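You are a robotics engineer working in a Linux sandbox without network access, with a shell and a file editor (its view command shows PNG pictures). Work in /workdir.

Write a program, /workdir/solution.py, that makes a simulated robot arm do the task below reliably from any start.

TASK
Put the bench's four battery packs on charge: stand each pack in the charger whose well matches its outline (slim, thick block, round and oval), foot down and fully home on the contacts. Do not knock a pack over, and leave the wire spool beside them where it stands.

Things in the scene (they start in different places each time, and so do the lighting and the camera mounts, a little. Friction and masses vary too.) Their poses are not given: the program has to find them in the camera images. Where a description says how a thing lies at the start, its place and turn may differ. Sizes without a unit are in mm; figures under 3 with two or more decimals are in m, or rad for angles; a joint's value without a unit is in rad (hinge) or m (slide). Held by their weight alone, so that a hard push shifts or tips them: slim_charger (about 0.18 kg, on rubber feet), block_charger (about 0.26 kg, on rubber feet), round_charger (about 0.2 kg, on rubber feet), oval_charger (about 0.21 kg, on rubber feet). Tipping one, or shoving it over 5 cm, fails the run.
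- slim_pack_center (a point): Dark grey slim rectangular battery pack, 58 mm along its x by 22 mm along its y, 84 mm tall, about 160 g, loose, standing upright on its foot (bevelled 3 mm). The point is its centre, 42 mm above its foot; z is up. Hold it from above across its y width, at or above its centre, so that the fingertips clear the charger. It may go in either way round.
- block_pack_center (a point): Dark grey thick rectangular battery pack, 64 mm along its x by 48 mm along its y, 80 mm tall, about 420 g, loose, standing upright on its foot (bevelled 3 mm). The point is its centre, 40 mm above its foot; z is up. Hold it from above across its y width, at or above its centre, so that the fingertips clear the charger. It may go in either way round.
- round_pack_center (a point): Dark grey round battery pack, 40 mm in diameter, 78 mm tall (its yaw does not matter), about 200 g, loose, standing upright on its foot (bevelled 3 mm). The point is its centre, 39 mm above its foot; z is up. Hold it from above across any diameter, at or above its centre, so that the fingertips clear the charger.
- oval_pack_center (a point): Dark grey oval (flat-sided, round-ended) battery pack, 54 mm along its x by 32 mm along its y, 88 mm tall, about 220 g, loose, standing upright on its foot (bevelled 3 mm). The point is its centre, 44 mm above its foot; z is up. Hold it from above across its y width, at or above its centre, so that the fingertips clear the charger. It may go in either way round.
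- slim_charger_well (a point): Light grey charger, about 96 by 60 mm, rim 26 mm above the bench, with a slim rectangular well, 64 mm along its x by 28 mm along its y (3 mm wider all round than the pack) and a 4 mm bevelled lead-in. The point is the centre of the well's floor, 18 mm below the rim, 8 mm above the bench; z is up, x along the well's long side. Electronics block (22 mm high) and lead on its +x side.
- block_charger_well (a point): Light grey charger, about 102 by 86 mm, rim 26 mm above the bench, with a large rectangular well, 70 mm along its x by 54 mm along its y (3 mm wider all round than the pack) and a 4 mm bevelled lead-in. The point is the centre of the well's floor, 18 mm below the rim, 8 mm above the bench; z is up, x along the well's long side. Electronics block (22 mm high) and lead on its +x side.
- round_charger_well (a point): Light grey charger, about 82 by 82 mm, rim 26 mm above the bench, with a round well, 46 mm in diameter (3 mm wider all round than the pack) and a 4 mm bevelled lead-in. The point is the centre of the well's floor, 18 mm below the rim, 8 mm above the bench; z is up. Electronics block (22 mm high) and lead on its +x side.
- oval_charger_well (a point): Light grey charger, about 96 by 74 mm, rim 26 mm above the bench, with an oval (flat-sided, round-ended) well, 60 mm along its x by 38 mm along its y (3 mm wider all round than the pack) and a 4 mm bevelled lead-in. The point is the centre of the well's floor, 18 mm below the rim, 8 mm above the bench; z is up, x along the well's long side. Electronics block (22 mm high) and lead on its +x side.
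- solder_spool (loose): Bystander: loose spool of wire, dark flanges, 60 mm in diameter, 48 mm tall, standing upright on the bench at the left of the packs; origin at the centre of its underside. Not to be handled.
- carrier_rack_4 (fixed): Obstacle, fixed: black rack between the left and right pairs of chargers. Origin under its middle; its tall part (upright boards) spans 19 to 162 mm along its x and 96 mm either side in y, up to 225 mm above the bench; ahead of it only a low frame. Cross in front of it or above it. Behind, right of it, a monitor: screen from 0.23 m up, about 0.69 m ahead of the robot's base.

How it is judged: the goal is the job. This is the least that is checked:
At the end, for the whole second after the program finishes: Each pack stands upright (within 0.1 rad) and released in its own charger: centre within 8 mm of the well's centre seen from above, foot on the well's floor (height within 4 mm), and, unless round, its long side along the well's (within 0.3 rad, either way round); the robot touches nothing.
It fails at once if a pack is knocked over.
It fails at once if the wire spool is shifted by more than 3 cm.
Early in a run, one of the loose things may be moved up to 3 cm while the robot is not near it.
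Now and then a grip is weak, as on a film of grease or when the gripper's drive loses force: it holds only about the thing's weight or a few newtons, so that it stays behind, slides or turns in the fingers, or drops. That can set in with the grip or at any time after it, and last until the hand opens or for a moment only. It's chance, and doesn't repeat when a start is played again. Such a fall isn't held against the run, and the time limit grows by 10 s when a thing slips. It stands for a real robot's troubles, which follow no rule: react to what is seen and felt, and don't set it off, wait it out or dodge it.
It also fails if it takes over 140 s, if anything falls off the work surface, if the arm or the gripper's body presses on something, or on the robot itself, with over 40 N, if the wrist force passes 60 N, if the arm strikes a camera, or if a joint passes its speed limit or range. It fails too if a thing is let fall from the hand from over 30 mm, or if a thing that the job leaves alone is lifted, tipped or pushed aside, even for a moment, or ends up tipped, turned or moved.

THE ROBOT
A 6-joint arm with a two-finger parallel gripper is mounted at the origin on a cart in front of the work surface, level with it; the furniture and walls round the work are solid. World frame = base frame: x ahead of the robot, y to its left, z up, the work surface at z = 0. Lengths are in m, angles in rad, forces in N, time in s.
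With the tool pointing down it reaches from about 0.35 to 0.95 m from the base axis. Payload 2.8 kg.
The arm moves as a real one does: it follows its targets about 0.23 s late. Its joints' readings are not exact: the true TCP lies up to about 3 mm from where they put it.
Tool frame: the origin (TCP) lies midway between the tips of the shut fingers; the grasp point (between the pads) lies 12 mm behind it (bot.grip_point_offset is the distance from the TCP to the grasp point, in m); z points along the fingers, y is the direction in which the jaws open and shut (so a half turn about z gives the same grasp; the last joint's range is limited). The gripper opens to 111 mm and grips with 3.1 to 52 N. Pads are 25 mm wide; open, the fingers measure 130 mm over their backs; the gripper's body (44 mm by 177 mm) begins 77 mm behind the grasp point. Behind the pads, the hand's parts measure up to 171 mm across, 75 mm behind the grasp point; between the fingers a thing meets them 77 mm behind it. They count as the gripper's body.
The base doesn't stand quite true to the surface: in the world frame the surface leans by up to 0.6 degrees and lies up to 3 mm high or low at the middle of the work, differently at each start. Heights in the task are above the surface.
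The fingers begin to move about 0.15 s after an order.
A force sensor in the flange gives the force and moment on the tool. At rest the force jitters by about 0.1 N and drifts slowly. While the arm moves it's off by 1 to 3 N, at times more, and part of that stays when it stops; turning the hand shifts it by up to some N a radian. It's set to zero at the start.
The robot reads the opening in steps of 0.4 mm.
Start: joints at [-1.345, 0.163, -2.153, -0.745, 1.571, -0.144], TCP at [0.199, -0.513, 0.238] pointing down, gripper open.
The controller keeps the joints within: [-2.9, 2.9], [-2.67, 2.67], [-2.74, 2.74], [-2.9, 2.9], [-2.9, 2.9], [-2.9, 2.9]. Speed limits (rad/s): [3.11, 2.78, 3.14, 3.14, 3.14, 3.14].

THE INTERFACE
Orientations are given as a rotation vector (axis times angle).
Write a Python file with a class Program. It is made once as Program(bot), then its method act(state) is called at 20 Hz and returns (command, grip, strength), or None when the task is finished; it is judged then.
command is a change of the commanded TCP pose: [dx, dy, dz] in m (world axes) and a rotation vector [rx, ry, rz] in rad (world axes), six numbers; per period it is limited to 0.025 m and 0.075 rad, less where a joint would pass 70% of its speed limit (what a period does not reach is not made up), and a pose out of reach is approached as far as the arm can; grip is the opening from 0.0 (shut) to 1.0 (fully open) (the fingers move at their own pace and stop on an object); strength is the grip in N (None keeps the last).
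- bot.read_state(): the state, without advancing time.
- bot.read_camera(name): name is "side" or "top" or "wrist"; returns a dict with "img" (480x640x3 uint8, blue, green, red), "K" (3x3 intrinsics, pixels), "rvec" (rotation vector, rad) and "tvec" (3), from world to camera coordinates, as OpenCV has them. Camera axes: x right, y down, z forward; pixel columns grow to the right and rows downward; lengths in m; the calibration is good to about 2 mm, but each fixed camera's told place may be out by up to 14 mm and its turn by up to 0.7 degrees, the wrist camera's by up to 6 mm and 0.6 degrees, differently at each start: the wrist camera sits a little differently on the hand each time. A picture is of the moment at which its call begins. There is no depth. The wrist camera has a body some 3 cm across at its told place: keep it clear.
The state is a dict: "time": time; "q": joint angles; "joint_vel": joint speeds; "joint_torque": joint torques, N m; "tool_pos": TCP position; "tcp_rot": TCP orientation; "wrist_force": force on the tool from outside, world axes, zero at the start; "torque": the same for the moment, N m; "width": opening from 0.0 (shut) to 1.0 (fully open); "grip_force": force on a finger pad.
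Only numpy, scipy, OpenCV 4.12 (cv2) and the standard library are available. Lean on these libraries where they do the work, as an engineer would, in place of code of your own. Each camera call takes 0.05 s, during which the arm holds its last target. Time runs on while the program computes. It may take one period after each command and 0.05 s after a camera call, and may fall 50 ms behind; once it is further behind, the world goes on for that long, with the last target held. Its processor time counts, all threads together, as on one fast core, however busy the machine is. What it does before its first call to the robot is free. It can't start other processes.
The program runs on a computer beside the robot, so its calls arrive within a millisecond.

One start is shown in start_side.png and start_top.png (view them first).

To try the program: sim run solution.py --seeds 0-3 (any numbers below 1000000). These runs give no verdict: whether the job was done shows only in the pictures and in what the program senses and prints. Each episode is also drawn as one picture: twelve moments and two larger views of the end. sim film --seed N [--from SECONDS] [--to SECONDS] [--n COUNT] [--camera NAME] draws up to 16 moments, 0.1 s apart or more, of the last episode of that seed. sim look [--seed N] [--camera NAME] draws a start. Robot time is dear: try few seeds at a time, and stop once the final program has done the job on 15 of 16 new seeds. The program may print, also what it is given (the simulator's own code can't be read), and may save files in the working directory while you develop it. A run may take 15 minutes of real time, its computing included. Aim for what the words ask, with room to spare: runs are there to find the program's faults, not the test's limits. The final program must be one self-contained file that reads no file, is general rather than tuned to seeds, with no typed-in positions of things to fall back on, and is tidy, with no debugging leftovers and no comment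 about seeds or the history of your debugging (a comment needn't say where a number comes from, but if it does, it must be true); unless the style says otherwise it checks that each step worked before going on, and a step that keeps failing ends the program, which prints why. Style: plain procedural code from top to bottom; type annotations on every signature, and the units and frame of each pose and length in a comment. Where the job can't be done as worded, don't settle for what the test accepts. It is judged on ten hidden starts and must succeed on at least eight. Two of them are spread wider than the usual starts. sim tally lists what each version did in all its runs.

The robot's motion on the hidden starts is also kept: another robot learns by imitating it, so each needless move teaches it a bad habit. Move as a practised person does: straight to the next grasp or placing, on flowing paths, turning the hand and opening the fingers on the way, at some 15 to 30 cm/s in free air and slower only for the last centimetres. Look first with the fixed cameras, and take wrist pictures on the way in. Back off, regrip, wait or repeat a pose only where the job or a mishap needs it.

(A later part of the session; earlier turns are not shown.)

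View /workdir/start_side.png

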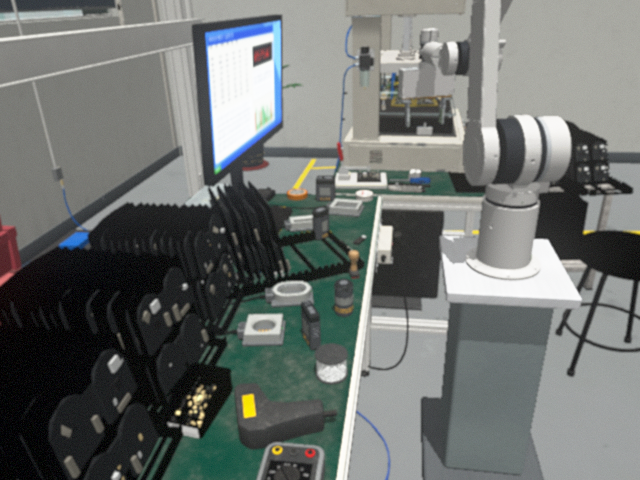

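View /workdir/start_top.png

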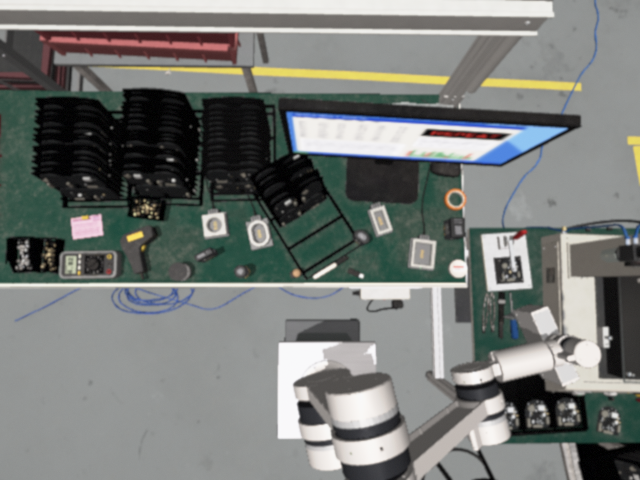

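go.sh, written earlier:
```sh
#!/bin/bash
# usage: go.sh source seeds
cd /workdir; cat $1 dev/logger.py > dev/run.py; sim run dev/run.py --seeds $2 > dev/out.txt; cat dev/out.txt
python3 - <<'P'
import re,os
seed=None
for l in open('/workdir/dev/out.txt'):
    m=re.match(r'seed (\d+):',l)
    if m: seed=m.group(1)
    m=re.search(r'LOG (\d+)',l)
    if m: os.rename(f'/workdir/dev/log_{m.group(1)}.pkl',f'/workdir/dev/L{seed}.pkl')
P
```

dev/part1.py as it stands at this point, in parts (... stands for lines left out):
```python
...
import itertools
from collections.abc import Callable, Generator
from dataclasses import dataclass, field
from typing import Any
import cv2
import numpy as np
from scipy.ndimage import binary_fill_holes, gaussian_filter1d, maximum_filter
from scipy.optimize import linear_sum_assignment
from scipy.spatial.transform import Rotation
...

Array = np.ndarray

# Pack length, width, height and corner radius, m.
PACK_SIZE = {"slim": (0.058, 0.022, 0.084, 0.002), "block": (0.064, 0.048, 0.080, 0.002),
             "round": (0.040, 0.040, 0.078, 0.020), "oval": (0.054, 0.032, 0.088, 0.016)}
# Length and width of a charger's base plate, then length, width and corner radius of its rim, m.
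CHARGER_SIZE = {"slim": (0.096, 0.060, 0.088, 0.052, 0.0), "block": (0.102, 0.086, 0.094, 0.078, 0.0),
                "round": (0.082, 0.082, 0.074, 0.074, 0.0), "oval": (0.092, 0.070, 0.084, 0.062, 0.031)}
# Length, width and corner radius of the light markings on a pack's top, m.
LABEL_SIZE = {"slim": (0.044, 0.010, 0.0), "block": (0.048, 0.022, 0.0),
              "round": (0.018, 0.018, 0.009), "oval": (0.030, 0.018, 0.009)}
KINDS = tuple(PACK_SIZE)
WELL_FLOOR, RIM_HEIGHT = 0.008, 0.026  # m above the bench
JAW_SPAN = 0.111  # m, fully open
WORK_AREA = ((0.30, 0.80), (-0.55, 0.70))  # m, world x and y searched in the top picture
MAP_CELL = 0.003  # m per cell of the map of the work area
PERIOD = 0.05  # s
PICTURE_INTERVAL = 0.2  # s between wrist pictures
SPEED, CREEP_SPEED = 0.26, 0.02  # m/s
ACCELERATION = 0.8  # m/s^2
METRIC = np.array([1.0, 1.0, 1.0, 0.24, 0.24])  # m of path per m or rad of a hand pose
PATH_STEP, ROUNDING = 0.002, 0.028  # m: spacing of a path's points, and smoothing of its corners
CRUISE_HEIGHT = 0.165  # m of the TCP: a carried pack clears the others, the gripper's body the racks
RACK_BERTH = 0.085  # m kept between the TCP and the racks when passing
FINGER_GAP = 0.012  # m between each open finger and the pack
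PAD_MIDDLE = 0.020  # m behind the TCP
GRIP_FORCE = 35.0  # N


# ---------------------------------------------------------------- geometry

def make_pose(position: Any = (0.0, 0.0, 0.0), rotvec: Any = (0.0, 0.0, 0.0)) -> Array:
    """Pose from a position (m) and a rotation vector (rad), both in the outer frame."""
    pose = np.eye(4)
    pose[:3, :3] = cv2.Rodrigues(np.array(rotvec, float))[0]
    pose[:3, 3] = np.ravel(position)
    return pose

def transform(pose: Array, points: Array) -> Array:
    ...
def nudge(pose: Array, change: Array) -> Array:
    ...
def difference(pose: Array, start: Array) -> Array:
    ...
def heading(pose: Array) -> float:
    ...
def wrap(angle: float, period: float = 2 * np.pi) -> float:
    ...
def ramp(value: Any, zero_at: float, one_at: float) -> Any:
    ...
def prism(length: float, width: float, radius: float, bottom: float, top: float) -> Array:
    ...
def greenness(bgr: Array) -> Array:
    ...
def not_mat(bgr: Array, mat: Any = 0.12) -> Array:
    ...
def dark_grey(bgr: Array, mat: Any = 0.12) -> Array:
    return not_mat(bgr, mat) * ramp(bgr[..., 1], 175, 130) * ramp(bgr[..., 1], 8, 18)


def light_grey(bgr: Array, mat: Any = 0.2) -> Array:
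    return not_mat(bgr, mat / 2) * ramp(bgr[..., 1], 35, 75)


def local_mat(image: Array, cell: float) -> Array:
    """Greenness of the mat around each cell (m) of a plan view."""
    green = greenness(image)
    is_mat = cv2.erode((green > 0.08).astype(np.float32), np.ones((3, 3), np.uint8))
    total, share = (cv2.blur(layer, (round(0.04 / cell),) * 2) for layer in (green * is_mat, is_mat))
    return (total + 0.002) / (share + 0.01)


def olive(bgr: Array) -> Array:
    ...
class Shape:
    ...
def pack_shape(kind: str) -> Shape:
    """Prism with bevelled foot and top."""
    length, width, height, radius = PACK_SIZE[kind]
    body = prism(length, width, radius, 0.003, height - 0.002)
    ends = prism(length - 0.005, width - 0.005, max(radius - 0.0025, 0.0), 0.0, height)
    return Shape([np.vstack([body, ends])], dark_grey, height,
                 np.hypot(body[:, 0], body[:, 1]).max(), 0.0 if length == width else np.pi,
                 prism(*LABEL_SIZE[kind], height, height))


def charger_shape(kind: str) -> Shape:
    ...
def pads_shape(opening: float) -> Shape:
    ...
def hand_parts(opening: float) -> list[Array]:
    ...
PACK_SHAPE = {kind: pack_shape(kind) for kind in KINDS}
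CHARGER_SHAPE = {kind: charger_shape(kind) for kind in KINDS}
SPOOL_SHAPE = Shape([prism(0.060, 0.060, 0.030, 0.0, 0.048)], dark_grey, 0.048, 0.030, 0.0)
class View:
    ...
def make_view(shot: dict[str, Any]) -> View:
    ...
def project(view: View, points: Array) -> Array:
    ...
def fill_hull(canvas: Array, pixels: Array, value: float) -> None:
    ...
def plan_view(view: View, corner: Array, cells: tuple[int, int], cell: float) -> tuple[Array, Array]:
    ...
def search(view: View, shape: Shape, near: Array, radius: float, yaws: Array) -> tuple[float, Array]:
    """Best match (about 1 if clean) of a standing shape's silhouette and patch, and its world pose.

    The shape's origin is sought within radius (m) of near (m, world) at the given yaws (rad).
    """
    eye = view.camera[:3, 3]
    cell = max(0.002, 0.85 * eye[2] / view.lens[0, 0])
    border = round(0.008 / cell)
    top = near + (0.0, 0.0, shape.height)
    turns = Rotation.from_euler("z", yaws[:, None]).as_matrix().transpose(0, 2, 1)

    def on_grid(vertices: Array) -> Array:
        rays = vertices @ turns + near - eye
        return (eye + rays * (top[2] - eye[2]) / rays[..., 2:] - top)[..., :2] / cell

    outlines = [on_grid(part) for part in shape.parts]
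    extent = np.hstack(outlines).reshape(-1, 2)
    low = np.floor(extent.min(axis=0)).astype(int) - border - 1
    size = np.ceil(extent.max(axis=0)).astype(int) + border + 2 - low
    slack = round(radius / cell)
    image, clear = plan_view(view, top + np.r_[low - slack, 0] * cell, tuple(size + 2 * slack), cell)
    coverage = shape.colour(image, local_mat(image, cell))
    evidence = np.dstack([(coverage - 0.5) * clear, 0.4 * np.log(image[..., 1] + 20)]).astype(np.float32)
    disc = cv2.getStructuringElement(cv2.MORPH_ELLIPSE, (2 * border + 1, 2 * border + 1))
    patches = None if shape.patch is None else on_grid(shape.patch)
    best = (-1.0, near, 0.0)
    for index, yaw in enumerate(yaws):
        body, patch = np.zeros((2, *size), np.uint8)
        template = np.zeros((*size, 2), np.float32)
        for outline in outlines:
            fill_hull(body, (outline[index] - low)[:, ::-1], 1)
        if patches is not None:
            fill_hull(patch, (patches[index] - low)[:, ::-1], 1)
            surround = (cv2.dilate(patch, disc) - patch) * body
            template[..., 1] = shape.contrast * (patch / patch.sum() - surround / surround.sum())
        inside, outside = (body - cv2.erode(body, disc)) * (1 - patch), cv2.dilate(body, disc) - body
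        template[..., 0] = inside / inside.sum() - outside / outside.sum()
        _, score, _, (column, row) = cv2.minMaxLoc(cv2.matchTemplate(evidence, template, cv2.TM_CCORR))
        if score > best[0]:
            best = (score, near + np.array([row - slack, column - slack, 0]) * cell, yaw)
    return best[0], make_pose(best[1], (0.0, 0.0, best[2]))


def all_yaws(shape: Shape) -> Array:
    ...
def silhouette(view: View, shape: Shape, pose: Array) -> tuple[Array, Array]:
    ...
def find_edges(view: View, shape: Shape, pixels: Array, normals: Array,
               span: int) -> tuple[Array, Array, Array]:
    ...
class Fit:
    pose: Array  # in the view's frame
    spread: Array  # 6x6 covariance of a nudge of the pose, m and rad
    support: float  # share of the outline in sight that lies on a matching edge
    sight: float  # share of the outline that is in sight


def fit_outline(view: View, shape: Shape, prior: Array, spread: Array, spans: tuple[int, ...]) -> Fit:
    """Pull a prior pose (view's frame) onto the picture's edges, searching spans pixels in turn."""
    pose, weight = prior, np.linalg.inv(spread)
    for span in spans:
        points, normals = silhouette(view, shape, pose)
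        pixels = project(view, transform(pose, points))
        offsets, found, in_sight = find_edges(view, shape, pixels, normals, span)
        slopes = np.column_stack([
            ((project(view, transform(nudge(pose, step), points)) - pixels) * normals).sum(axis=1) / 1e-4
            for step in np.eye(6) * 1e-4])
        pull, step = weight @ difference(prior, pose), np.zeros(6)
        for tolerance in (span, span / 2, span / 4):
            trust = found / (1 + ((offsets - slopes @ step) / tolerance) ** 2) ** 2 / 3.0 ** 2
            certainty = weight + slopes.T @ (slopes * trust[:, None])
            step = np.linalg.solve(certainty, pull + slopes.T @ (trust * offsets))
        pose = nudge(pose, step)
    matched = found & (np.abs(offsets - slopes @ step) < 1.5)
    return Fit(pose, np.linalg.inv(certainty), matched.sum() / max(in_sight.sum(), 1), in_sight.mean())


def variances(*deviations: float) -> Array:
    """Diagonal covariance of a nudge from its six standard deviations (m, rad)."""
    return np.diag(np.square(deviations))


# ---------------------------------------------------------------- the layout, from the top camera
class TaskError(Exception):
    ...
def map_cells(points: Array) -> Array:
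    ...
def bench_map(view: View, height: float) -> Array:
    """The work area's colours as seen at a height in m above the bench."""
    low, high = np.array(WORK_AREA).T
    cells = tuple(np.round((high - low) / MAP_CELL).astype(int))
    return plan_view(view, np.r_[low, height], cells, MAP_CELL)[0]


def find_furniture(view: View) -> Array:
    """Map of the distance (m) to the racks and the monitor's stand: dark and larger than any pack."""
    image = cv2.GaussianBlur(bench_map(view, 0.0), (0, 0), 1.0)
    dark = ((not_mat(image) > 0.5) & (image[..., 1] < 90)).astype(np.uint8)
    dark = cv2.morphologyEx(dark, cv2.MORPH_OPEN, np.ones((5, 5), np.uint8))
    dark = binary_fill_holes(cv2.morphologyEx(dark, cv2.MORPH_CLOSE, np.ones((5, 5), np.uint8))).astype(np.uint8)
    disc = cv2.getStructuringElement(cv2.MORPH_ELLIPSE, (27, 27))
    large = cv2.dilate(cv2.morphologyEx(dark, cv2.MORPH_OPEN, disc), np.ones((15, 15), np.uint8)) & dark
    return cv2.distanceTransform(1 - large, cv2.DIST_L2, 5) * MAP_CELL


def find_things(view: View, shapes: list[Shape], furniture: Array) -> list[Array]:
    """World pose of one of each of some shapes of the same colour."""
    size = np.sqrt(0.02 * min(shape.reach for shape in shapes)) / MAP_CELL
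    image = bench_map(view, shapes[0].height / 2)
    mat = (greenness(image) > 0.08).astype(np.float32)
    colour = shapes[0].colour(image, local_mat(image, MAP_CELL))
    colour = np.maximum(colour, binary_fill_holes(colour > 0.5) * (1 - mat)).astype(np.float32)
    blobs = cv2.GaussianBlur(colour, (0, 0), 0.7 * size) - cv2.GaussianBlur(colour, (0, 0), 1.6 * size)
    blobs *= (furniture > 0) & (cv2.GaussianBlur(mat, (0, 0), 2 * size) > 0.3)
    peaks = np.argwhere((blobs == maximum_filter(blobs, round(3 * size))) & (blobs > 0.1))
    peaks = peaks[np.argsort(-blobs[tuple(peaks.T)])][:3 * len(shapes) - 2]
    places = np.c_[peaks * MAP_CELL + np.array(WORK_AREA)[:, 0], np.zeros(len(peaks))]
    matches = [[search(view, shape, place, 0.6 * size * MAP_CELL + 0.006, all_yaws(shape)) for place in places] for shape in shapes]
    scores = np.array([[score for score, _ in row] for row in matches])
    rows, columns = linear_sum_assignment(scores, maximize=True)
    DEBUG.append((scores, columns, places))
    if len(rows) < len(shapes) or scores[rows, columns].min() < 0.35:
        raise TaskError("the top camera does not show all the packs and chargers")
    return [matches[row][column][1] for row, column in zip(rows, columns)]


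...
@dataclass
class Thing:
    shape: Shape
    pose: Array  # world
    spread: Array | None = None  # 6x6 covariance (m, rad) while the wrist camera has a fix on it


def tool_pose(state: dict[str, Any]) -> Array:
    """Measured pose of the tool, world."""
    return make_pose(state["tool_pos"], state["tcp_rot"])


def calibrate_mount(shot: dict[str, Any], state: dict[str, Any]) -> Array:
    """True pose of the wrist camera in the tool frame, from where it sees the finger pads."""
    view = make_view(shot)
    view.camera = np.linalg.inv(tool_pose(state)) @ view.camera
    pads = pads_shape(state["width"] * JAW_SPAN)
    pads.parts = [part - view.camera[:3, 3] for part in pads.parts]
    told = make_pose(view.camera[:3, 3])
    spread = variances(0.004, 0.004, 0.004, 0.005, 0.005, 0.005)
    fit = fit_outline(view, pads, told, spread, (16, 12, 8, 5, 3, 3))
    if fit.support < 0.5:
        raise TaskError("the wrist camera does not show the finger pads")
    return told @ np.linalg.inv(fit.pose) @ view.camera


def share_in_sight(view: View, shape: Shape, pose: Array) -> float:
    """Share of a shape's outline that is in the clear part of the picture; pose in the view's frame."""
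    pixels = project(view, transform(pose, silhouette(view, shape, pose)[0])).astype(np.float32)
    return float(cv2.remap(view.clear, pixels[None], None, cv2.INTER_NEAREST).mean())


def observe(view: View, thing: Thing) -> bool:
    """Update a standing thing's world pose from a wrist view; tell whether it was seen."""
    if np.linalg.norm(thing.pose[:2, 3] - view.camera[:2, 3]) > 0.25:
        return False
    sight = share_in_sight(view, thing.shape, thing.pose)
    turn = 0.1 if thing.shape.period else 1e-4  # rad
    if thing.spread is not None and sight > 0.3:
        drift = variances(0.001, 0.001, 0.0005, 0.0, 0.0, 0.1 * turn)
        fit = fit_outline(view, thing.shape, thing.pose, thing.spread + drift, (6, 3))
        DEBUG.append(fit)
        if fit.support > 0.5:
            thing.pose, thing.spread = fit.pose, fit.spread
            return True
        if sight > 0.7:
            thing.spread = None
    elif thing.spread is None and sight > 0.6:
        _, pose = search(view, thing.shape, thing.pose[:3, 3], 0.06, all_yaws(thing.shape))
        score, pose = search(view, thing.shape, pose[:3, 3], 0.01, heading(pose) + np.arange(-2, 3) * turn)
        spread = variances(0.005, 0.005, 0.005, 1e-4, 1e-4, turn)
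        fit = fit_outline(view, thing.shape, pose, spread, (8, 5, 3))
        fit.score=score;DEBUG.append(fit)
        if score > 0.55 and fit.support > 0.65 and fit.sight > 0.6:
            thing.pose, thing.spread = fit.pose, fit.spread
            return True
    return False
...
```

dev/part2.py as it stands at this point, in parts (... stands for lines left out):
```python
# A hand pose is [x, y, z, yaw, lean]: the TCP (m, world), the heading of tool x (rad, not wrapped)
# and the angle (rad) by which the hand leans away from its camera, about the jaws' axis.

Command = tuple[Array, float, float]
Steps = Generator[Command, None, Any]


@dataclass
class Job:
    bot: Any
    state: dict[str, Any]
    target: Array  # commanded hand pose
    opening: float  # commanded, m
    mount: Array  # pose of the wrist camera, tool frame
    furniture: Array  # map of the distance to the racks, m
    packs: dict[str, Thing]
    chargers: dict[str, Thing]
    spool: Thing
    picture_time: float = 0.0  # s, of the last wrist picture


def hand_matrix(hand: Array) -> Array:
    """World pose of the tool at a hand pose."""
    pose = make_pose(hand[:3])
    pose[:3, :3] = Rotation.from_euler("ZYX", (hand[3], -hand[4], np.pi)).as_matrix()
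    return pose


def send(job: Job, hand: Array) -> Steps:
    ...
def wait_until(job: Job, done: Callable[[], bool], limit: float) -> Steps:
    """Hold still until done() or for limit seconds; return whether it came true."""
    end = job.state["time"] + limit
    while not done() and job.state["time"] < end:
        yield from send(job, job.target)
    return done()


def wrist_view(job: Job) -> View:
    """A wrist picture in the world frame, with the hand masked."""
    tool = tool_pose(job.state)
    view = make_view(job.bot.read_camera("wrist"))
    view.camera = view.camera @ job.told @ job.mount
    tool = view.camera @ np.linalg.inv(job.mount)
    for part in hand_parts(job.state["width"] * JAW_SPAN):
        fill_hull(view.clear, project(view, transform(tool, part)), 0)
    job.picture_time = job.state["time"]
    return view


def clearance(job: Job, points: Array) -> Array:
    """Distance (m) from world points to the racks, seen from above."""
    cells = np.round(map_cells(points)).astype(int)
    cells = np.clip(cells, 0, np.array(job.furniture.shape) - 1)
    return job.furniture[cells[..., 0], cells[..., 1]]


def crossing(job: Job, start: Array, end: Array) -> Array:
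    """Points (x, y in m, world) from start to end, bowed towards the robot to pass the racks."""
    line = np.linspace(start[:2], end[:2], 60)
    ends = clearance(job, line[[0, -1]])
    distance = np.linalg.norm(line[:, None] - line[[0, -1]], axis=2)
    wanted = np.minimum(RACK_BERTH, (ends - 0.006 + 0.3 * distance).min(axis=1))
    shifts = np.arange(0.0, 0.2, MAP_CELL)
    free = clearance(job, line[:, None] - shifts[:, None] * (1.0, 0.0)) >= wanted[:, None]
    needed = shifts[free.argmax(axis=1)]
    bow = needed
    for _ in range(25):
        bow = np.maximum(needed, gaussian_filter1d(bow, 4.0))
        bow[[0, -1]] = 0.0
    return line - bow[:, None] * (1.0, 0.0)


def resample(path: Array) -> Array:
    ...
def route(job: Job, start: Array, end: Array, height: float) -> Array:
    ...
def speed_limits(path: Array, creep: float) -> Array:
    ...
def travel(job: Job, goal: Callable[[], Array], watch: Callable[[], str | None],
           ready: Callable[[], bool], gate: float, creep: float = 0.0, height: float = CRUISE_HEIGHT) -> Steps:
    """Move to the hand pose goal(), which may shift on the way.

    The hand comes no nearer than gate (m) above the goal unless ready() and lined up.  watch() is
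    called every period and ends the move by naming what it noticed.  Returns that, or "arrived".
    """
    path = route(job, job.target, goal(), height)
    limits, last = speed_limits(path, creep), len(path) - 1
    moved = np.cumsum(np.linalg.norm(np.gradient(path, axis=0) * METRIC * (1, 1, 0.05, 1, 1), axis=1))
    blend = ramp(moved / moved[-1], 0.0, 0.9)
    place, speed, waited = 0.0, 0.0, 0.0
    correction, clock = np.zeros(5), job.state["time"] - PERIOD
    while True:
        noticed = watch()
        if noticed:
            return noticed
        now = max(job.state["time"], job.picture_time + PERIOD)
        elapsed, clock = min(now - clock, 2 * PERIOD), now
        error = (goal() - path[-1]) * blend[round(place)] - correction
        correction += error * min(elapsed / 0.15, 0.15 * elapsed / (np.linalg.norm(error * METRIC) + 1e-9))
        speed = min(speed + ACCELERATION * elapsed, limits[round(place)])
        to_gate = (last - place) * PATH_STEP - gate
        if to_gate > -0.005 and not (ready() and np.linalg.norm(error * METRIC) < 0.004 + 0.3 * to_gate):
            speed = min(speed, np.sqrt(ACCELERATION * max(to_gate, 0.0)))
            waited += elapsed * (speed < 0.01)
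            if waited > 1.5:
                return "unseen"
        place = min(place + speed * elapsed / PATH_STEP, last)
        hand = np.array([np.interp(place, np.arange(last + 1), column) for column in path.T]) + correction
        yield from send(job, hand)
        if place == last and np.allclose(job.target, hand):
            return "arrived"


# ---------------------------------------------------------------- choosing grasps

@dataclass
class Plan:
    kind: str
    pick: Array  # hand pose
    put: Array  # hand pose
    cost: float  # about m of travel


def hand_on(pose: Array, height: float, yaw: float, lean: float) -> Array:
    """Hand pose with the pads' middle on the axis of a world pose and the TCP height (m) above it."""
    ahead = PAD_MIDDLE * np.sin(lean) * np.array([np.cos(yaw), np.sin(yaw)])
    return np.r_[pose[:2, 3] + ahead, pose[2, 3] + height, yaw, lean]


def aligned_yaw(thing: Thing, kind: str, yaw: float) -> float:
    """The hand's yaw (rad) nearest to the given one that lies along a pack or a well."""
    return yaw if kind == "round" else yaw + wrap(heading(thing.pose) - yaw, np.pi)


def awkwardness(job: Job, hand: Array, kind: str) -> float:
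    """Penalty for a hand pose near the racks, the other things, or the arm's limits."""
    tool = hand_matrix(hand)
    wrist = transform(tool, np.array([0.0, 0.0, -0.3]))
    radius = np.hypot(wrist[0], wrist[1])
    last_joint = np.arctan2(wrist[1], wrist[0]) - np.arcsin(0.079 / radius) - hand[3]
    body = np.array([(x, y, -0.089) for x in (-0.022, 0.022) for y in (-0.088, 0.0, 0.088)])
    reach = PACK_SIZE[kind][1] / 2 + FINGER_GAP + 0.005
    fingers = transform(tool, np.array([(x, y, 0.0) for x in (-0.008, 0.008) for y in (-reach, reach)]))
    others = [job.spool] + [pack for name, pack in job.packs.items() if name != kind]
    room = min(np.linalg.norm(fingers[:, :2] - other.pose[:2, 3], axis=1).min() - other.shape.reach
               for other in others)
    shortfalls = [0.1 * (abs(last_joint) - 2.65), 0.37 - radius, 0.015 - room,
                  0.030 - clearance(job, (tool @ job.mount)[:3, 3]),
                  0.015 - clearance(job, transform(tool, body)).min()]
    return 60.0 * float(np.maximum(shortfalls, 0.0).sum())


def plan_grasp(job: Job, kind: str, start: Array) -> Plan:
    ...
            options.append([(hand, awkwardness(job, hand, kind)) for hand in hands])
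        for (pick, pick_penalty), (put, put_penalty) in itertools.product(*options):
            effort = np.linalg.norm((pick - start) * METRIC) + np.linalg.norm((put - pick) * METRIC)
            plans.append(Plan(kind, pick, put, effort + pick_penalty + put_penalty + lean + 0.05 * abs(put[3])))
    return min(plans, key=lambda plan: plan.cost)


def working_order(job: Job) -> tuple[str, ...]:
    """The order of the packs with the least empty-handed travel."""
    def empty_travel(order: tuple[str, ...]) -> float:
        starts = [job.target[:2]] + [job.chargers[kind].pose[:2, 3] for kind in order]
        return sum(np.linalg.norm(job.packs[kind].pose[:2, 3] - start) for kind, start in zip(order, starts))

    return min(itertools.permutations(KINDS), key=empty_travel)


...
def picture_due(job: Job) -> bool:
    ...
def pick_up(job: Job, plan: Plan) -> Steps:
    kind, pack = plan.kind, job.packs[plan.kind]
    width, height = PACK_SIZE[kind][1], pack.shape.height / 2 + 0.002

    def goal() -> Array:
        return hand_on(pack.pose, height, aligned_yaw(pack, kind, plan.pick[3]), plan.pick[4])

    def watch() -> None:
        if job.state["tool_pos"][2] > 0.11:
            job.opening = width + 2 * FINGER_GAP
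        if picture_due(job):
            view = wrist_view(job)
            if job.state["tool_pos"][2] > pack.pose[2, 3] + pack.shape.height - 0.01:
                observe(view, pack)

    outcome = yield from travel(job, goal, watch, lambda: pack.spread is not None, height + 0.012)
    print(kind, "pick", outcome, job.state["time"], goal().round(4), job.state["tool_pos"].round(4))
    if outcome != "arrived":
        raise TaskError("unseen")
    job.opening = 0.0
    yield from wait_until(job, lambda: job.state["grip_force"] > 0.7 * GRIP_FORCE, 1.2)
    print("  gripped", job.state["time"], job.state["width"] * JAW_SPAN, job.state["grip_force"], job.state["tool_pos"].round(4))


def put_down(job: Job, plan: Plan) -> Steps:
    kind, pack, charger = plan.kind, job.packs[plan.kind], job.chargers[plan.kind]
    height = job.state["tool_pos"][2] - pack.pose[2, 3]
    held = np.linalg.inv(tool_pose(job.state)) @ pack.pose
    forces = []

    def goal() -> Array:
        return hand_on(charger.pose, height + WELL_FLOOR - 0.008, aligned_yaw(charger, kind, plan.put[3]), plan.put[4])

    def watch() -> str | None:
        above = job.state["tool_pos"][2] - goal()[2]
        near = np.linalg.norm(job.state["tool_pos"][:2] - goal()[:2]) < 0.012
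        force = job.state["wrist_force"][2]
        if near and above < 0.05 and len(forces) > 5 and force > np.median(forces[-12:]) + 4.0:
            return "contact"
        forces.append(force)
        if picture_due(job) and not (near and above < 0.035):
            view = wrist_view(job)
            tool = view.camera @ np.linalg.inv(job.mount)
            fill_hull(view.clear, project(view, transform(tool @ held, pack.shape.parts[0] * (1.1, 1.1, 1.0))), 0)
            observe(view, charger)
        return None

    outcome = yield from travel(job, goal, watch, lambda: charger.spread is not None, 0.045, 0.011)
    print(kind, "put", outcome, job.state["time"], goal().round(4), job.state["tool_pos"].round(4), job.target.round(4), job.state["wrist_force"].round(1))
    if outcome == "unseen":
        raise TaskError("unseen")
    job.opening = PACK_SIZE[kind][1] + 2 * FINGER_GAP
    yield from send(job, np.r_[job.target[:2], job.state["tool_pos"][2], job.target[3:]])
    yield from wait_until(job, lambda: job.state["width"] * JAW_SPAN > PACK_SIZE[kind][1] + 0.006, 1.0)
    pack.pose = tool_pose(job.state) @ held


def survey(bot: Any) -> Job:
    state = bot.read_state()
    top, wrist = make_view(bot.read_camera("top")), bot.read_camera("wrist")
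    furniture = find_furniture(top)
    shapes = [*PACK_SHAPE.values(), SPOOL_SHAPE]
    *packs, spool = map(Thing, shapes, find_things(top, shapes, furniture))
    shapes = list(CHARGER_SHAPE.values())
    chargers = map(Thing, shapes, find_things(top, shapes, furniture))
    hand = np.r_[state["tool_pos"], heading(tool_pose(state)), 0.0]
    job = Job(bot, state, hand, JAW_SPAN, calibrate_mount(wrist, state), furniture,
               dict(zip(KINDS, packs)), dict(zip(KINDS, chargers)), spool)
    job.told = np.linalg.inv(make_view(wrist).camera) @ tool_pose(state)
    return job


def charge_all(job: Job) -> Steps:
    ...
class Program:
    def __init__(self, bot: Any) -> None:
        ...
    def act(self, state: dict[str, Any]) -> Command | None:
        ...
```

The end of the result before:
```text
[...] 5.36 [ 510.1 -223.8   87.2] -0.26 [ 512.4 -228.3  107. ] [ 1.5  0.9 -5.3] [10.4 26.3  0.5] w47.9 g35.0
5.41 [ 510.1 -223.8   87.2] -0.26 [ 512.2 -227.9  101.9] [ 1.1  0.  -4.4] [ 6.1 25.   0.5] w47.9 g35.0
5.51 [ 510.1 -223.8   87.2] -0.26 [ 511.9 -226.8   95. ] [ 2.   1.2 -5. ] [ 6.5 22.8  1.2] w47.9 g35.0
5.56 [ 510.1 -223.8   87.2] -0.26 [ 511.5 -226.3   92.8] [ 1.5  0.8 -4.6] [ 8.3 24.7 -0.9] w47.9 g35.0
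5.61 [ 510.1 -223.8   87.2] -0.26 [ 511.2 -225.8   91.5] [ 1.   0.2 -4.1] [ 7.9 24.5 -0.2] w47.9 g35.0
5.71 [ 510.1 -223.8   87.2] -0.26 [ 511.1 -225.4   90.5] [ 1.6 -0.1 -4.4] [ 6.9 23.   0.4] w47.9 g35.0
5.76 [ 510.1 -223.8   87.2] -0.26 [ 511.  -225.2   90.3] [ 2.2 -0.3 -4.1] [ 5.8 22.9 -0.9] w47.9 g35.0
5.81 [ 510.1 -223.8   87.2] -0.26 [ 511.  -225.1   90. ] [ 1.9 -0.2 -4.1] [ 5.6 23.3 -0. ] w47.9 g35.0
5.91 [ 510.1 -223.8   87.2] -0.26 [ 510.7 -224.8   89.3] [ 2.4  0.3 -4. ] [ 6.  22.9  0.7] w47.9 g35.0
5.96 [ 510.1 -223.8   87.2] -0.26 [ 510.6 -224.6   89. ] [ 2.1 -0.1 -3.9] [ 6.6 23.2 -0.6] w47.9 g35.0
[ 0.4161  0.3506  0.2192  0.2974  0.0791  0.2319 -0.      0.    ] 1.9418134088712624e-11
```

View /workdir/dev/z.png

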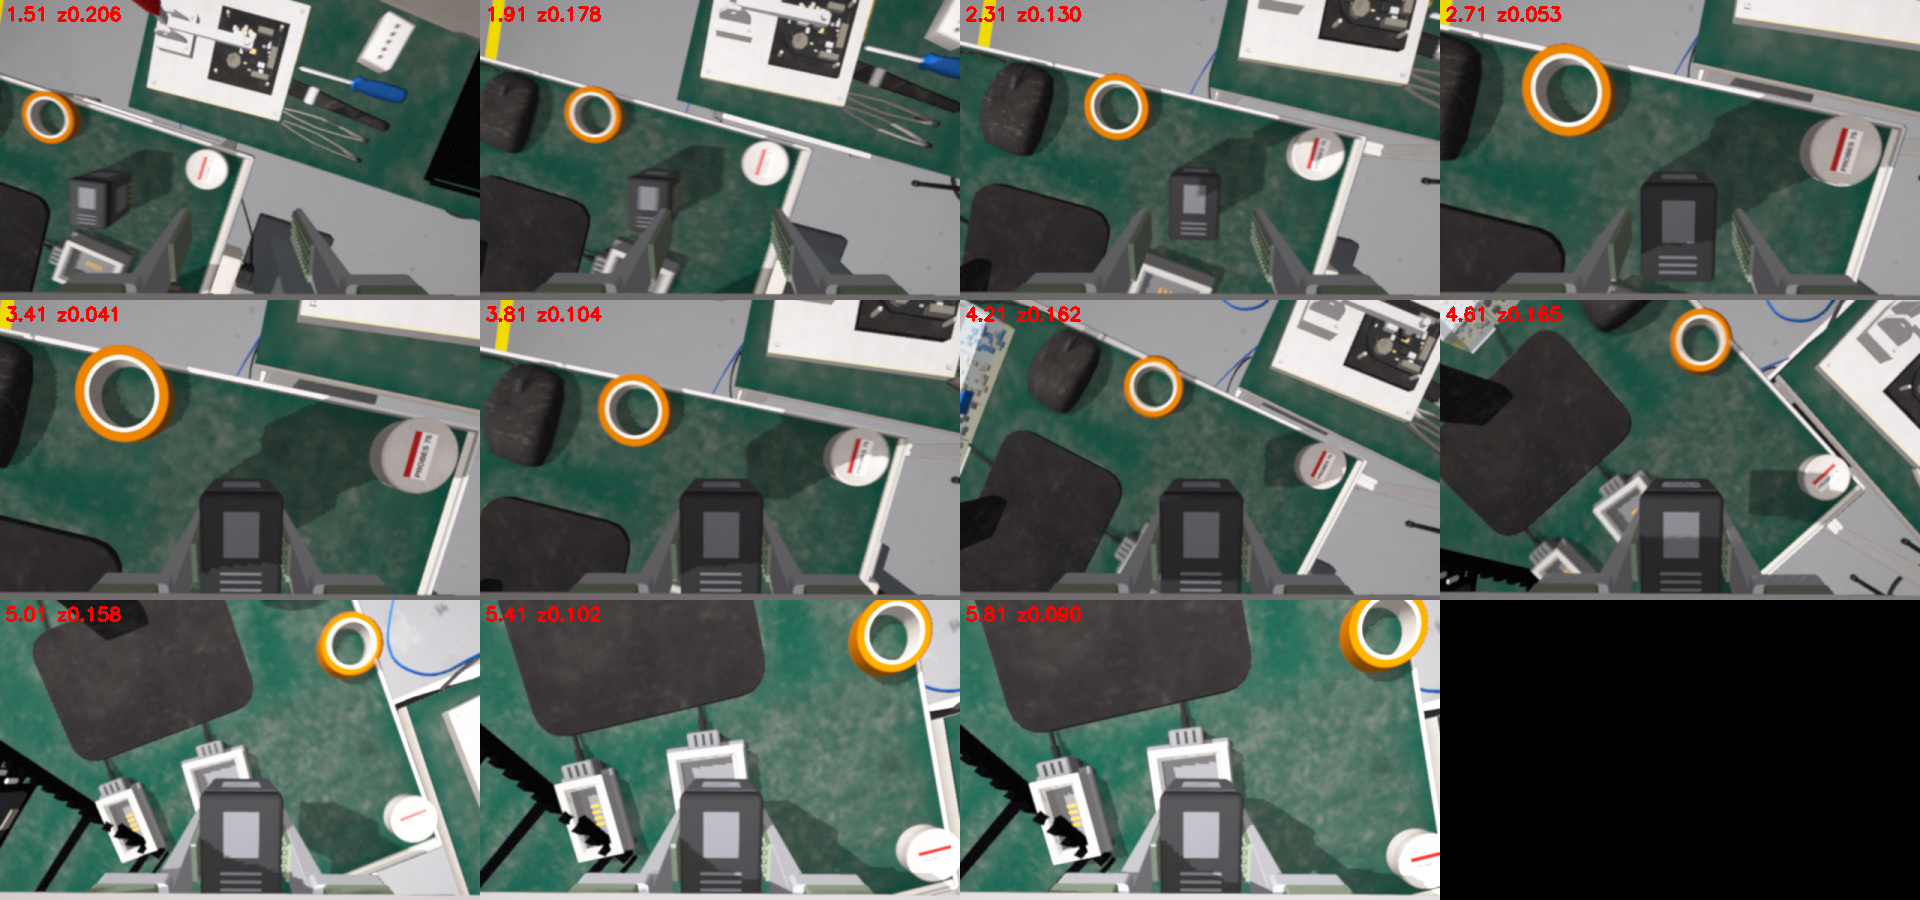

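```bash
cd /workdir; cat > dev/t5.py <<'E'
import sys,pickle,time;sys.path.insert(0,'dev')
from part1 import *
import part1
from scipy.optimize import least_squares
np.set_printoptions(precision=2,suppress=True,linewidth=200)
data={}
for s in (5,11):
    top,pics,log=pickle.load(open(f'dev/sv{s}.pkl','rb'))
    v=make_view(top['top']);F=find_furniture(v)
    sh=list(PACK_SHAPE.values())+[SPOOL_SHAPE]; P=find_things(v,sh,F); sc=list(CHARGER_SHAPE.values()); C=find_things(v,sc,F)
    M=calibrate_mount(pics[0][1],pics[0][0])
    for k,(a,p) in enumerate(zip(sh[:4]+sc,P[:4]+C)):
        th=Thing(a,p)
        for i,(st,c) in enumerate(pics):
            v=make_view(c);T=tool_pose(st);v.camera=T@M
            for q in hand_parts(st['width']*JAW_SPAN): fill_hull(v.clear,project(v,transform(T,q)),0)
            if observe(v,th):
                f=fit_outline(v,a,th.pose,variances(.01,.01,.01,1e-4,1e-4,.1),(4,3))
                pts,n=silhouette(v,a,f.pose);px=project(v,transform(f.pose,pts));o,fo,_=find_edges(v,a,px,n,3)
                data.setdefault(k,{}).setdefault(s,[]).append((v,f.pose,(px+o[:,None]*n)[fo].astype('f4')))
def dist(v,sh,pose,E):
    d=[]
    for part in sh.parts:
        px=project(v,transform(pose,part));h=px[cv2.convexHull(px.astype('f4'),returnPoints=False).ravel()]
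        e=np.roll(h,-1,0)-h;n=np.c_[e[:,1],-e[:,0]]/(np.linalg.norm(e,axis=1)[:,None]+1e-9)
        d.append(((E[:,None]-h)*n).sum(2).max(1))
    return np.min(d,0)
for k in range(8):
    kind=KINDS[k%4]
    def shape(g):
        if k>3:
            L,W,l,w,r=CHARGER_SIZE[kind];return Shape([prism(L+g[0],W+g[1],0,.002,.008),prism(l+g[2],w+g[3],(w+g[3])/2 if r else 0,.008,.026)],0,0,0,0)
        L,W,H,r=PACK_SIZE[kind];f=lambda d,z0,z1:prism(L+d,W+d,max(r+d/2,0.0001),z0,z1)
        return Shape([np.vstack([f(g[0],.003,.003),f(g[1],H-.003,H-.003),f(-.006,0,H)])],0,0,0,0)
    fr=[(j,x) for j,s in enumerate(data[k]) for x in data[k][s]]
    base=[data[k][s][len(data[k][s])//2][1] for s in data[k]]
    def res(x):
        sh=shape(x[:4]/1000);o=[x[:4]*.3,x[12:]*4]
        for i,(j,(v,p,E)) in enumerate(fr):
            y=x[4+4*j:8+4*j];o.append(dist(v,sh,nudge(base[j],np.r_[(y[:3]+np.r_[x[12+2*i:14+2*i],0])/1000,0,0,y[3]/100]),E))
        return np.concatenate(o)
    r=least_squares(res,np.zeros(12+2*len(fr))+.01,loss='soft_l1',diff_step=None,max_nfev=15)
    print(kind,k>3,r.x[:4],'z',[round(base[j][2,3]*1000+r.x[6+4*j],1) for j in (0,1)],r.fun.std())
for s in range(12):
    v=make_view(pickle.load(open(f'dev/s{s}.pkl','rb'))['top']);F=find_furniture(v);im=bench_map(v,0)
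    n,l=cv2.connectedComponents((F==0).astype('u1'))
    print(s,np.median(im[...,1][greenness(im)>.1]),[(int((l==i).sum()),np.percentile(im[...,1][l==i],[10,50]).tolist()) for i in range(1,n)])
E
OMP_NUM_THREADS=1 python3 dev/t5.py
```

```text
slim False [-1.54 -1.28 -0.    0.  ] z [np.float64(-0.1), np.float64(-1.4)] 0.9672192065054583
block False [-1.34 -1.2   0.    0.  ] z [np.float64(1.6), np.float64(1.7)] 1.0566885953390466
round False [-2.62  0.71 -0.   -0.  ] z [np.float64(0.3), np.float64(-0.9)] 1.2357674301639396
oval False [-0.28 -1.59  0.    0.  ] z [np.float64(1.0), np.float64(1.3)] 1.0161179426039526
slim True [-2.79 -2.17 -1.5  -1.75] z [np.float64(3.8), np.float64(1.9)] 0.7386504365063757
block True [-2.63 -3.44 -0.46  0.75] z [np.float64(3.9), np.float64(-0.2)] 0.6901658985750987
round True [-2.5  -2.87 -1.21 -0.45] z [np.float64(-0.8), np.float64(-0.2)] 0.797507070514948
oval True [1.32 0.95 1.69 1.84] z [np.float64(-1.4), np.float64(1.6)] 0.907309343277067
0 82.0 [(7513, [4.0, 22.0]), (4912, [3.0, 27.0]), (4203, [38.0, 42.0])]
1 84.0 [(12913, [3.0, 20.0]), (4025, [36.0, 42.0])]
2 79.0 [(12160, [3.0, 19.0]), (4331, [35.0, 39.0]), (1, [53.0, 53.0])]
3 83.0 [(13555, [3.0, 22.0]), (4173, [38.0, 43.0])]
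4 94.0 [(7651, [4.0, 19.0]), (5003, [2.0, 17.0]), (4052, [33.0, 38.0])]
5 94.0 [(7490, [3.0, 18.0]), (4752, [2.0, 18.0]), (4136, [33.0, 39.0])]
6 96.0 [(13329, [12.0, 29.0]), (4295, [51.0, 57.0]), (18, [32.4, 49.0]), (12, [15.3, 31.0])]
7 88.0 [(7620, [3.0, 18.0]), (5064, [2.0, 20.0]), (4168, [34.0, 40.0])]
8 91.0 [(12296, [3.0, 19.0]), (4332, [33.0, 39.0])]
9 86.0 [(7283, [3.0, 17.0]), (4329, [2.0, 19.0]), (4365, [33.0, 39.0])]
10 83.0 [(13068, [14.0, 30.0]), (4151, [41.0, 45.0])]
11 76.0 [(13896, [2.0, 18.0]), (4308, [35.0, 40.0])]
```

```bash
cd /workdir; python3 - <<'E'
s=open('dev/part1.py').read()
s=s.replace('''CHARGER_SIZE = {"slim": (0.096, 0.060, 0.088, 0.052, 0.0), "block": (0.102, 0.086, 0.094, 0.078, 0.0),
                "round": (0.082, 0.082, 0.074, 0.074, 0.0), "oval": (0.092, 0.070, 0.084, 0.062, 0.031)}''','''CHARGER_SIZE = {"slim": (0.094, 0.058, 0.087, 0.051, 0.0), "block": (0.100, 0.084, 0.093, 0.077, 0.0),
                "round": (0.080, 0.080, 0.073, 0.073, 0.0), "oval": (0.093, 0.071, 0.085, 0.063, 0.0315)}''')
s=s.replace('''    body = prism(length, width, radius, 0.003, height - 0.002)
    ends = prism(length - 0.005, width - 0.005, max(radius - 0.0025, 0.0), 0.0, height)''','''    body = prism(length - 0.001, width - 0.001, radius - 0.0005, 0.003, height - 0.003)
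    ends = prism(length - 0.006, width - 0.006, max(radius - 0.003, 0.0), 0.0, height)''')
a=s.index('# Length, width and corner radius of the light');b=s.index('KINDS =')
s=s[:a]+'''# Length, width and corner radius of the light label on a pack's top, and its offset along the pack, m.
LABEL_SIZE = {"slim": (0.026, 0.010, 0.0, 0.0105), "block": (0.029, 0.0215, 0.0, 0.0115),
              "round": (0.018, 0.018, 0.009, 0.0), "oval": (0.030, 0.018, 0.009, 0.0)}
'''+s[b:]
s=s.replace('''    return Shape([np.vstack([body, ends])]''','''    label_length, label_width, label_radius, offset = LABEL_SIZE[kind]
    markings = prism(label_length + 1.7 * offset, label_width, label_radius, height, height)
    return Shape([np.vstack([body, ends])]''').replace('''np.pi,
                 prism(*LABEL_SIZE[kind], height, height))''','''np.pi, markings)


def label_shape(kind: str, end: int) -> Shape:
    """The label alone, at the pack's +x (end 1) or -x (end -1) end."""
    length, width, radius, offset = LABEL_SIZE[kind]
    height = PACK_SIZE[kind][2]
    return Shape([prism(length, width, radius, height, height) + (end * offset, 0.0, 0.0)],
                 lightness, height, length / 2, np.pi)''')
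s=s.replace('''def local_mat''','''def lightness(bgr: Array) -> Array:
    return 2.0 * np.log(bgr[..., 1] + 10)


def local_mat''')
a=s.index('def fit_outline');b=s.index('def variances')
s=s[:a]+'''def fit_outline(view: View, shapes: list[Shape], prior: Array, spread: Array, spans: tuple[int, ...]) -> Fit:
    """Pull the shapes' common pose (view's frame) from prior onto edges within spans pixels in turn."""
    pose, weight = prior, np.linalg.inv(spread)
    for span in spans:
        edges = []
        for shape in shapes:
            points, normals = silhouette(view, shape, pose)
            pixels = project(view, transform(pose, points))
            edges.append((points, normals, pixels, *find_edges(view, shape, pixels, normals, span)))
        points, normals, pixels, offsets, found, in_sight = map(np.concatenate, zip(*edges))
'''+s[s.index('        slopes = np.column_stack(['):b]+s[b:]
s=s.replace("fit_outline(view, pads,","fit_outline(view, [pads],").replace("fit_outline(view, thing.shape,","fit_outline(view, [thing.shape],")
s=s.replace('''    best = (-1.0, near, 0.0)
''','''    best = (-1.0, near, 0.0)
''')
a=s.index('def find_furniture');b=s.index('def find_things')
s=s[:a]+'''def find_racks(view: View) -> Array:
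    """Map of the distance (m) to the racks: dark areas, black in places and larger than any pack."""
    image = cv2.GaussianBlur(bench_map(view, 0.0), (0, 0), 1.0)
    brightness, square = image[..., 1], np.ones((5, 5), np.uint8)
    dark = ((not_mat(image) > 0.5) & (brightness < 90)).astype(np.uint8)
    dark = cv2.morphologyEx(cv2.morphologyEx(dark, cv2.MORPH_OPEN, square), cv2.MORPH_CLOSE, square)
    dark = binary_fill_holes(dark).astype(np.uint8)
    cores = cv2.morphologyEx(dark, cv2.MORPH_OPEN, cv2.getStructuringElement(cv2.MORPH_ELLIPSE, (27, 27)))
    count, areas = cv2.connectedComponents(cores)
    black = 0.3 * np.median(brightness[greenness(image) > 0.1])
    racks = [area for area in range(1, count) if np.percentile(brightness[areas == area], 10) < black]
    if not racks:
        raise TaskError("the top camera does not show the racks")
    covered = cv2.dilate(np.isin(areas, racks).astype(np.uint8), np.ones((15, 15), np.uint8)) & dark
    return cv2.distanceTransform(1 - covered, cv2.DIST_L2, 5) * MAP_CELL


'''+s[b:]
s=s.replace('furniture','racks')
a=s.index('@dataclass\nclass Thing');b=s.index('def tool_pose')
s=s[:a]+'''@dataclass
class Thing:
    shape: Shape
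    pose: Array  # world
    mapped: Array  # where the top camera put it, m, world
    spread: Array | None = None  # 6x6 covariance (m, rad) while the wrist camera has a fix on it
    seen: float = -np.inf  # s, when the wrist camera last saw it


'''+s[b:]
a=s.index('def observe')
s=s[:a]+'''def observe(view: View, thing: Thing, time: float) -> None:
    """Update a standing thing's world pose from a wrist view taken at a time in s."""
    if np.linalg.norm(thing.pose[:2, 3] - view.camera[:2, 3]) > 0.25:
        return
    sight = share_in_sight(view, thing.shape, thing.pose)
    overhead = np.linalg.norm(thing.pose[:2, 3] - view.camera[:2, 3]) < 0.1
    turn = 0.1 if thing.shape.period else 1e-4  # rad
    if thing.spread is not None and sight > 0.25:
        drift = variances(0.001, 0.001, 0.0005, 0.0, 0.0, 0.1 * turn)
        fit = fit_outline(view, [thing.shape], thing.pose, thing.spread + drift, (6, 3))
        DEBUG.append(fit)
        if fit.support > 0.5:
            thing.pose, thing.spread, thing.seen = fit.pose, fit.spread, time
        elif time - thing.seen > 0.3 and (sight > 0.6 or overhead):
            thing.spread = None
    elif thing.spread is None and sight > (0.15 if overhead else 0.6):
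        _, pose = search(view, thing.shape, thing.pose[:3, 3], 0.05, all_yaws(thing.shape))
        score, pose = search(view, thing.shape, pose[:3, 3], 0.008, heading(pose) + np.arange(-2, 3) * turn)
        spread = variances(0.005, 0.005, 0.004, 1e-4, 1e-4, turn)
        fit = fit_outline(view, [thing.shape], pose, spread, (8, 5, 3))
        fit.score=score;DEBUG.append(fit)
        if score > 0.55 * fit.sight and fit.support > 0.6 and fit.sight > 0.3:
            thing.pose, thing.spread, thing.seen = fit.pose, fit.spread, time
DEBUG=[]
'''
s=s.replace('''GRIP_FORCE = 35.0  # N
''','''GRIP_FORCE = 35.0  # N
MONITOR_X = 0.69  # m, world
# The arm's links as fitted to its joint and TCP readings, m.
SHOULDER_HEIGHT, WRIST_LINK, WRIST_OFFSET, TOOL_LENGTH = 0.297, 0.219, 0.079, 0.232
LEAST_FOLD = 0.178  # m from the shoulder to the fourth joint, with the elbow just short of its limit
''')
open('dev/part1.py','w').write(s)

s=open('dev/part2.py').read()
s=s.replace('furniture','racks')
s=s.replace('''    mount: Array  # pose of the wrist camera, tool frame
''','''    told_mount: Array  # told pose of the wrist camera, tool frame
    mount: Array  # its true pose, tool frame
''').replace('''    picture_time: float''','''    map_error: Array = field(default_factory=lambda: np.zeros(3))  # m, world less top camera's place
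    picture_time: float''')
a=s.index('def wrist_view');b=s.index('def crossing')
s=s[:a]+'''def wrist_view(job: Job) -> tuple[View, Array]:
    """A wrist picture in the world frame with the hand masked, and the tool's world pose in it."""
    view = make_view(job.bot.read_camera("wrist"))
    tool = view.camera @ np.linalg.inv(job.told_mount)
    view.camera = tool @ job.mount
    for part in hand_parts(job.state["width"] * JAW_SPAN):
        fill_hull(view.clear, project(view, transform(tool, part)), 0)
    job.picture_time = job.state["time"]
    return view, tool


def register_map(job: Job) -> None:
    """Shift what only the top camera has seen by the error that the wrist camera has shown in it."""
    things = [*job.packs.values(), *job.chargers.values(), job.spool]
    errors = [thing.pose[:3, 3] - thing.mapped for thing in things if thing.seen > 0 and thing.mapped is not None]
    job.map_error = np.median(errors, axis=0)
    for thing in things:
        if thing.seen < 0:
            thing.pose[:3, 3] = thing.mapped + job.map_error


def clearance(job: Job, points: Array) -> Array:
    """Distance (m) from world points to the racks, seen from above."""
    cells = np.round(map_cells(points[..., :2] - job.map_error[:2])).astype(int)
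    cells = np.clip(cells, 0, np.array(job.racks.shape) - 1)
    return job.racks[cells[..., 0], cells[..., 1]]


'''+s[b:]
s=s.replace('''        error = (goal() - path[-1]) * blend[round(place)] - correction
''','''        end = goal()
        error = (end - path[-1]) * blend[round(place)] - correction
        to_gate = (last - place) * PATH_STEP - gate
        lag = np.clip(end[:2] - job.state["tool_pos"][:2], -0.003, 0.003) * ramp(to_gate, 0.01, -0.01)
        trim += 0.4 * (lag - trim)
''').replace('''        to_gate = (last - place) * PATH_STEP - gate
        if to_gate''','''        if to_gate''').replace('''+ correction
        yield''','''+ correction
        hand[:2] += trim
        yield''').replace("correction, clock = np.zeros(5), ","correction, trim, clock = np.zeros(5), np.zeros(2), ")
a=s.index('def awkwardness');b=s.index('def working_order')
s=s[:a]+'''def strain(hands: Array) -> Array:
    """How far (m, or tenths of a rad) each of some hand poses takes the arm past a joint's safe range."""
    x, y, z, yaw, lean = hands.T
    back, up = TOOL_LENGTH * np.sin(lean), TOOL_LENGTH * np.cos(lean)
    x, y = x - back * np.cos(yaw), y - back * np.sin(yaw)
    radius = np.sqrt(x * x + y * y - WRIST_OFFSET ** 2)
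    bearing = np.arctan2(y, x) - np.arctan2(WRIST_OFFSET, radius)
    slope = np.arctan2(back * np.cos(yaw - bearing), up)
    fold = np.hypot(radius - WRIST_LINK * np.cos(slope), z + up - WRIST_LINK * np.sin(slope) - SHOULDER_HEIGHT)
    return np.maximum(LEAST_FOLD - fold, 0.0) + 0.2 * np.maximum(np.abs(bearing - yaw) - 2.72, 0.0)


def crowding(job: Job, hand: Array, kind: str) -> float:
    """How far (m) a hand pose brings camera, body and fingers within their margins of other things."""
    tool = hand_matrix(hand)
    camera = (tool @ job.mount)[:3, 3]
    body = np.array([(x, y, -0.089) for x in (-0.022, 0.022) for y in (-0.088, 0.0, 0.088)])
    side = PACK_SIZE[kind][1] / 2 + FINGER_GAP + 0.005
    fingers = transform(tool, np.array([(x, y, 0.0) for x in (-0.008, 0.008) for y in (-side, side)]))
    others = [job.spool] + [pack for name, pack in job.packs.items() if name != kind]
    room = min(np.linalg.norm(fingers[:, :2] - other.pose[:2, 3], axis=1).min() - other.shape.reach
               for other in others)
    shortfalls = [0.024 - clearance(job, camera), camera[0] + 0.035 - MONITOR_X, 0.015 - room,
                  0.012 - clearance(job, transform(tool, body)).min()]
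    return float(np.maximum(shortfalls, 0.0).sum())


def plan_grasp(job: Job, kind: str, start: Array) -> Plan:
    """The hand poses at a pack and at its charger with the least turning and leaning that is safe."""
    pack, charger = job.packs[kind], job.chargers[kind]
    height = grip_height(kind)
    ways = crossing(job, start, pack.pose[:3, 3]), crossing(job, pack.pose[:3, 3], charger.pose[:3, 3])

    def options(thing: Thing, level: float, lean: float) -> list[tuple[Array, float]]:
        yaws = heading(thing.pose) + np.arange(-1, 2) * np.pi
        if kind == "round":
            yaws = wrap(start[3] + np.arange(12) * np.pi / 6)
        hands = np.array([hand_on(thing.pose, level, yaw, lean) for yaw in yaws])
        return [(hand, excess + crowding(job, hand, kind)) for hand, excess in zip(hands, strain(hands))
                if abs(hand[3]) < 3.8]

    def leg_cost(way: Array, first: Array, second: Array) -> float:
        hands = np.c_[way, np.full(len(way), CRUISE_HEIGHT), np.linspace(first[3:], second[3:], len(way))]
        return np.linalg.norm((second - first) * METRIC) + PENALTY * strain(hands).max()

    best = Plan(kind, start, start, np.inf)
    for lean in (0.0, 0.15, 0.3):
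        puts = options(charger, height + WELL_FLOOR, lean)
        for pick, pick_fault in options(pack, height, lean):
            so_far = lean + PENALTY * pick_fault + leg_cost(ways[0], start, pick)
            for put, put_fault in puts:
                cost = so_far + PENALTY * put_fault + 0.05 * abs(put[3])
                if cost < best.cost:
                    cost += leg_cost(ways[1], pick, put)
                    best = min(best, Plan(kind, pick, put, cost), key=lambda plan: plan.cost)
    return best


'''+s[b:]
s=s.replace('''def hand_on''','''def grip_height(kind: str) -> float:
    """Height (m) of the TCP above a held pack's foot: the pads cover its upper half."""
    return PACK_SIZE[kind][2] / 2 + 0.002


def hand_on''').replace("def hand_matrix","PENALTY = 60.0\n\n\ndef hand_matrix")
s=s.replace('''            view = wrist_view(job)
            if job.state["tool_pos"][2] > pack.pose[2, 3] + pack.shape.height - 0.01:
                observe(view, pack)
''','''            view, tool = wrist_view(job)
            if pack.spread is not None or np.linalg.norm(tool[:2, 3] - pack.pose[:2, 3]) > 0.3:
                observe(view, job.chargers[kind], job.picture_time)
            if tool[2, 3] > pack.pose[2, 3] + pack.shape.height - 0.01:
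                observe(view, pack, job.picture_time)
''').replace("lambda: pack.spread is not None, height + 0.012)","lambda: pack.spread is not None, pack.shape.height - height + 0.012)")
s=s.replace('''    job.opening = 0.0
''','''    job.opening = 0.0
    register_map(job)
    pack.mapped = None
''')
s=s.replace('''    held = np.linalg.inv(tool_pose(job.state)) @ pack.pose
''','''    lined_up = make_pose(pack.pose[:3, 3], (0, 0, job.target[3]))
    held = np.linalg.inv(tool_pose(job.state)) @ lined_up
    held[1, 3] = 0.0
    began = job.state["time"]
''').replace('''            view = wrist_view(job)
            tool = view.camera @ np.linalg.inv(job.mount)
''','''            view, tool = wrist_view(job)
''').replace("observe(view, charger)","observe(view, charger, job.picture_time)").replace("lambda: charger.spread is not None,","lambda: charger.spread is not None and charger.seen > began,")
s=s.replace("map(Thing, shapes, find_things(top, shapes, racks))","[Thing(shape, pose, pose[:3, 3].copy()) for shape, pose in zip(shapes, find_things(top, shapes, racks))]")
s=s.replace("JAW_SPAN, calibrate_mount","JAW_SPAN, np.linalg.inv(tool_pose(state)) @ make_view(wrist).camera, calibrate_mount").replace("    job.told = np.linalg.inv(make_view(wrist).camera) @ tool_pose(state)\n","")
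open('dev/part2.py','w').write(s)
E
cat dev/part1.py dev/part2.py > dev/all.py; dev/go.sh dev/all.py 11
```

```text
seed 11: stopped at 16.42 s: the program stopped with an error, or used up its computing time (16.42 s, 0.47 s of it while the program computed)
  peaks (forces smoothed over 0.04 s; joint_speed as a share of its limit): {'wrist_N': 48.47, 'joint_speed': 0.36}
  printed:
    Traceback (most recent call last):
      File "/workdir/dev/run.py", line 872, in act
        r=s.p.act(st)
      File "/workdir/dev/run.py", line 853, in act
        return next(self.steps, None)
      File "/workdir/dev/run.py", line 838, in charge_all
        yield from pick_up(job, plan)
      File "/workdir/dev/run.py", line 773, in pick_up
        outcome = yield from travel(job, goal, watch, lambda: pack.spread is not None, pack.shape.height - height + 0.012)
                  ^^^^^^^^^^^^^^^^^^^^^^^^^^^^^^^^^^^^^^^^^^^^^^^^^^^^^^^^^^^^^^^^^^^^^^^^^^^^^^^^^^^^^^^^^^^^^^^^^^^^^^^^
      File "/workdir/dev/run.py", line 632, in travel
        noticed = watch()
      File "/workdir/dev/run.py", line 767, in watch
        view, tool = wrist_view(job)
                     ~~~~~~~~~~^^^^^
      File "/workdir/dev/run.py", line 545, in wrist_view
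        view = make_view(job.bot.read_camera("wrist"))
                         ~~~~~~~~~~~~~~~~~~~^^^^^^^^^
      File "/workdir/dev/run.py", line 864, in read_camera
        c=s.b.read_camera(n); _pk.dump(('cam',n,c),s.f); return c
                              ~~~~~~~~^^^^^^^^^^^^^^^^^
    OSError: [Errno 27] File too large
    LOG 1524
    block [ 0.501 -0.357  0.042 -1.309  0.   ] [ 0.507 -0.223  0.05  -0.262  0.   ] 0.6909255277442744
    block pick arrived 2.9167 [ 0.5173 -0.3564  0.0419 -1.3865  0.    ] [ 0.5181 -0.3553  0.0514]
      gripped 3.3167 0.047897260273972606 34.98922348022461 [ 0.5184 -0.3555  0.0433]
    block put contact 6.2667 [ 0.5236 -0.2203  0.0433 -0.14    0.    ] [ 0.5226 -0.2188  0.0512] [ 0.5244 -0.2214  0.0462 -0.14    0.    ] [-5.7  6.6 18.3]
    oval [ 0.386 -0.21   0.046  0.262  0.   ] [ 0.527  0.48   0.054 -0.     0.   ] 1.2366673094872076
    oval pick arrived 8.5167 [ 0.3853 -0.21    0.0459  0.1035  0.    ] [ 0.3871 -0.2096  0.0623]
      gripped 8.9167 0.03233065068493151 34.51892268843949 [ 0.3844 -0.2106  0.0517]
    oval put contact 13.1167 [ 0.5274  0.4826  0.054  -0.0864  0.    ] [0.5278 0.4821 0.0673] [ 0.5269  0.4849  0.0624 -0.0864  0.    ] [-5.2 -3.3 13.5]
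    round [0.439 0.16  0.041 0.437 0.   ] [0.548 0.346 0.049 0.437 0.   ] 0.5972194552109378
seed 11 drawn, picture: /workdir/pics/film_16_11.png
1 run
```

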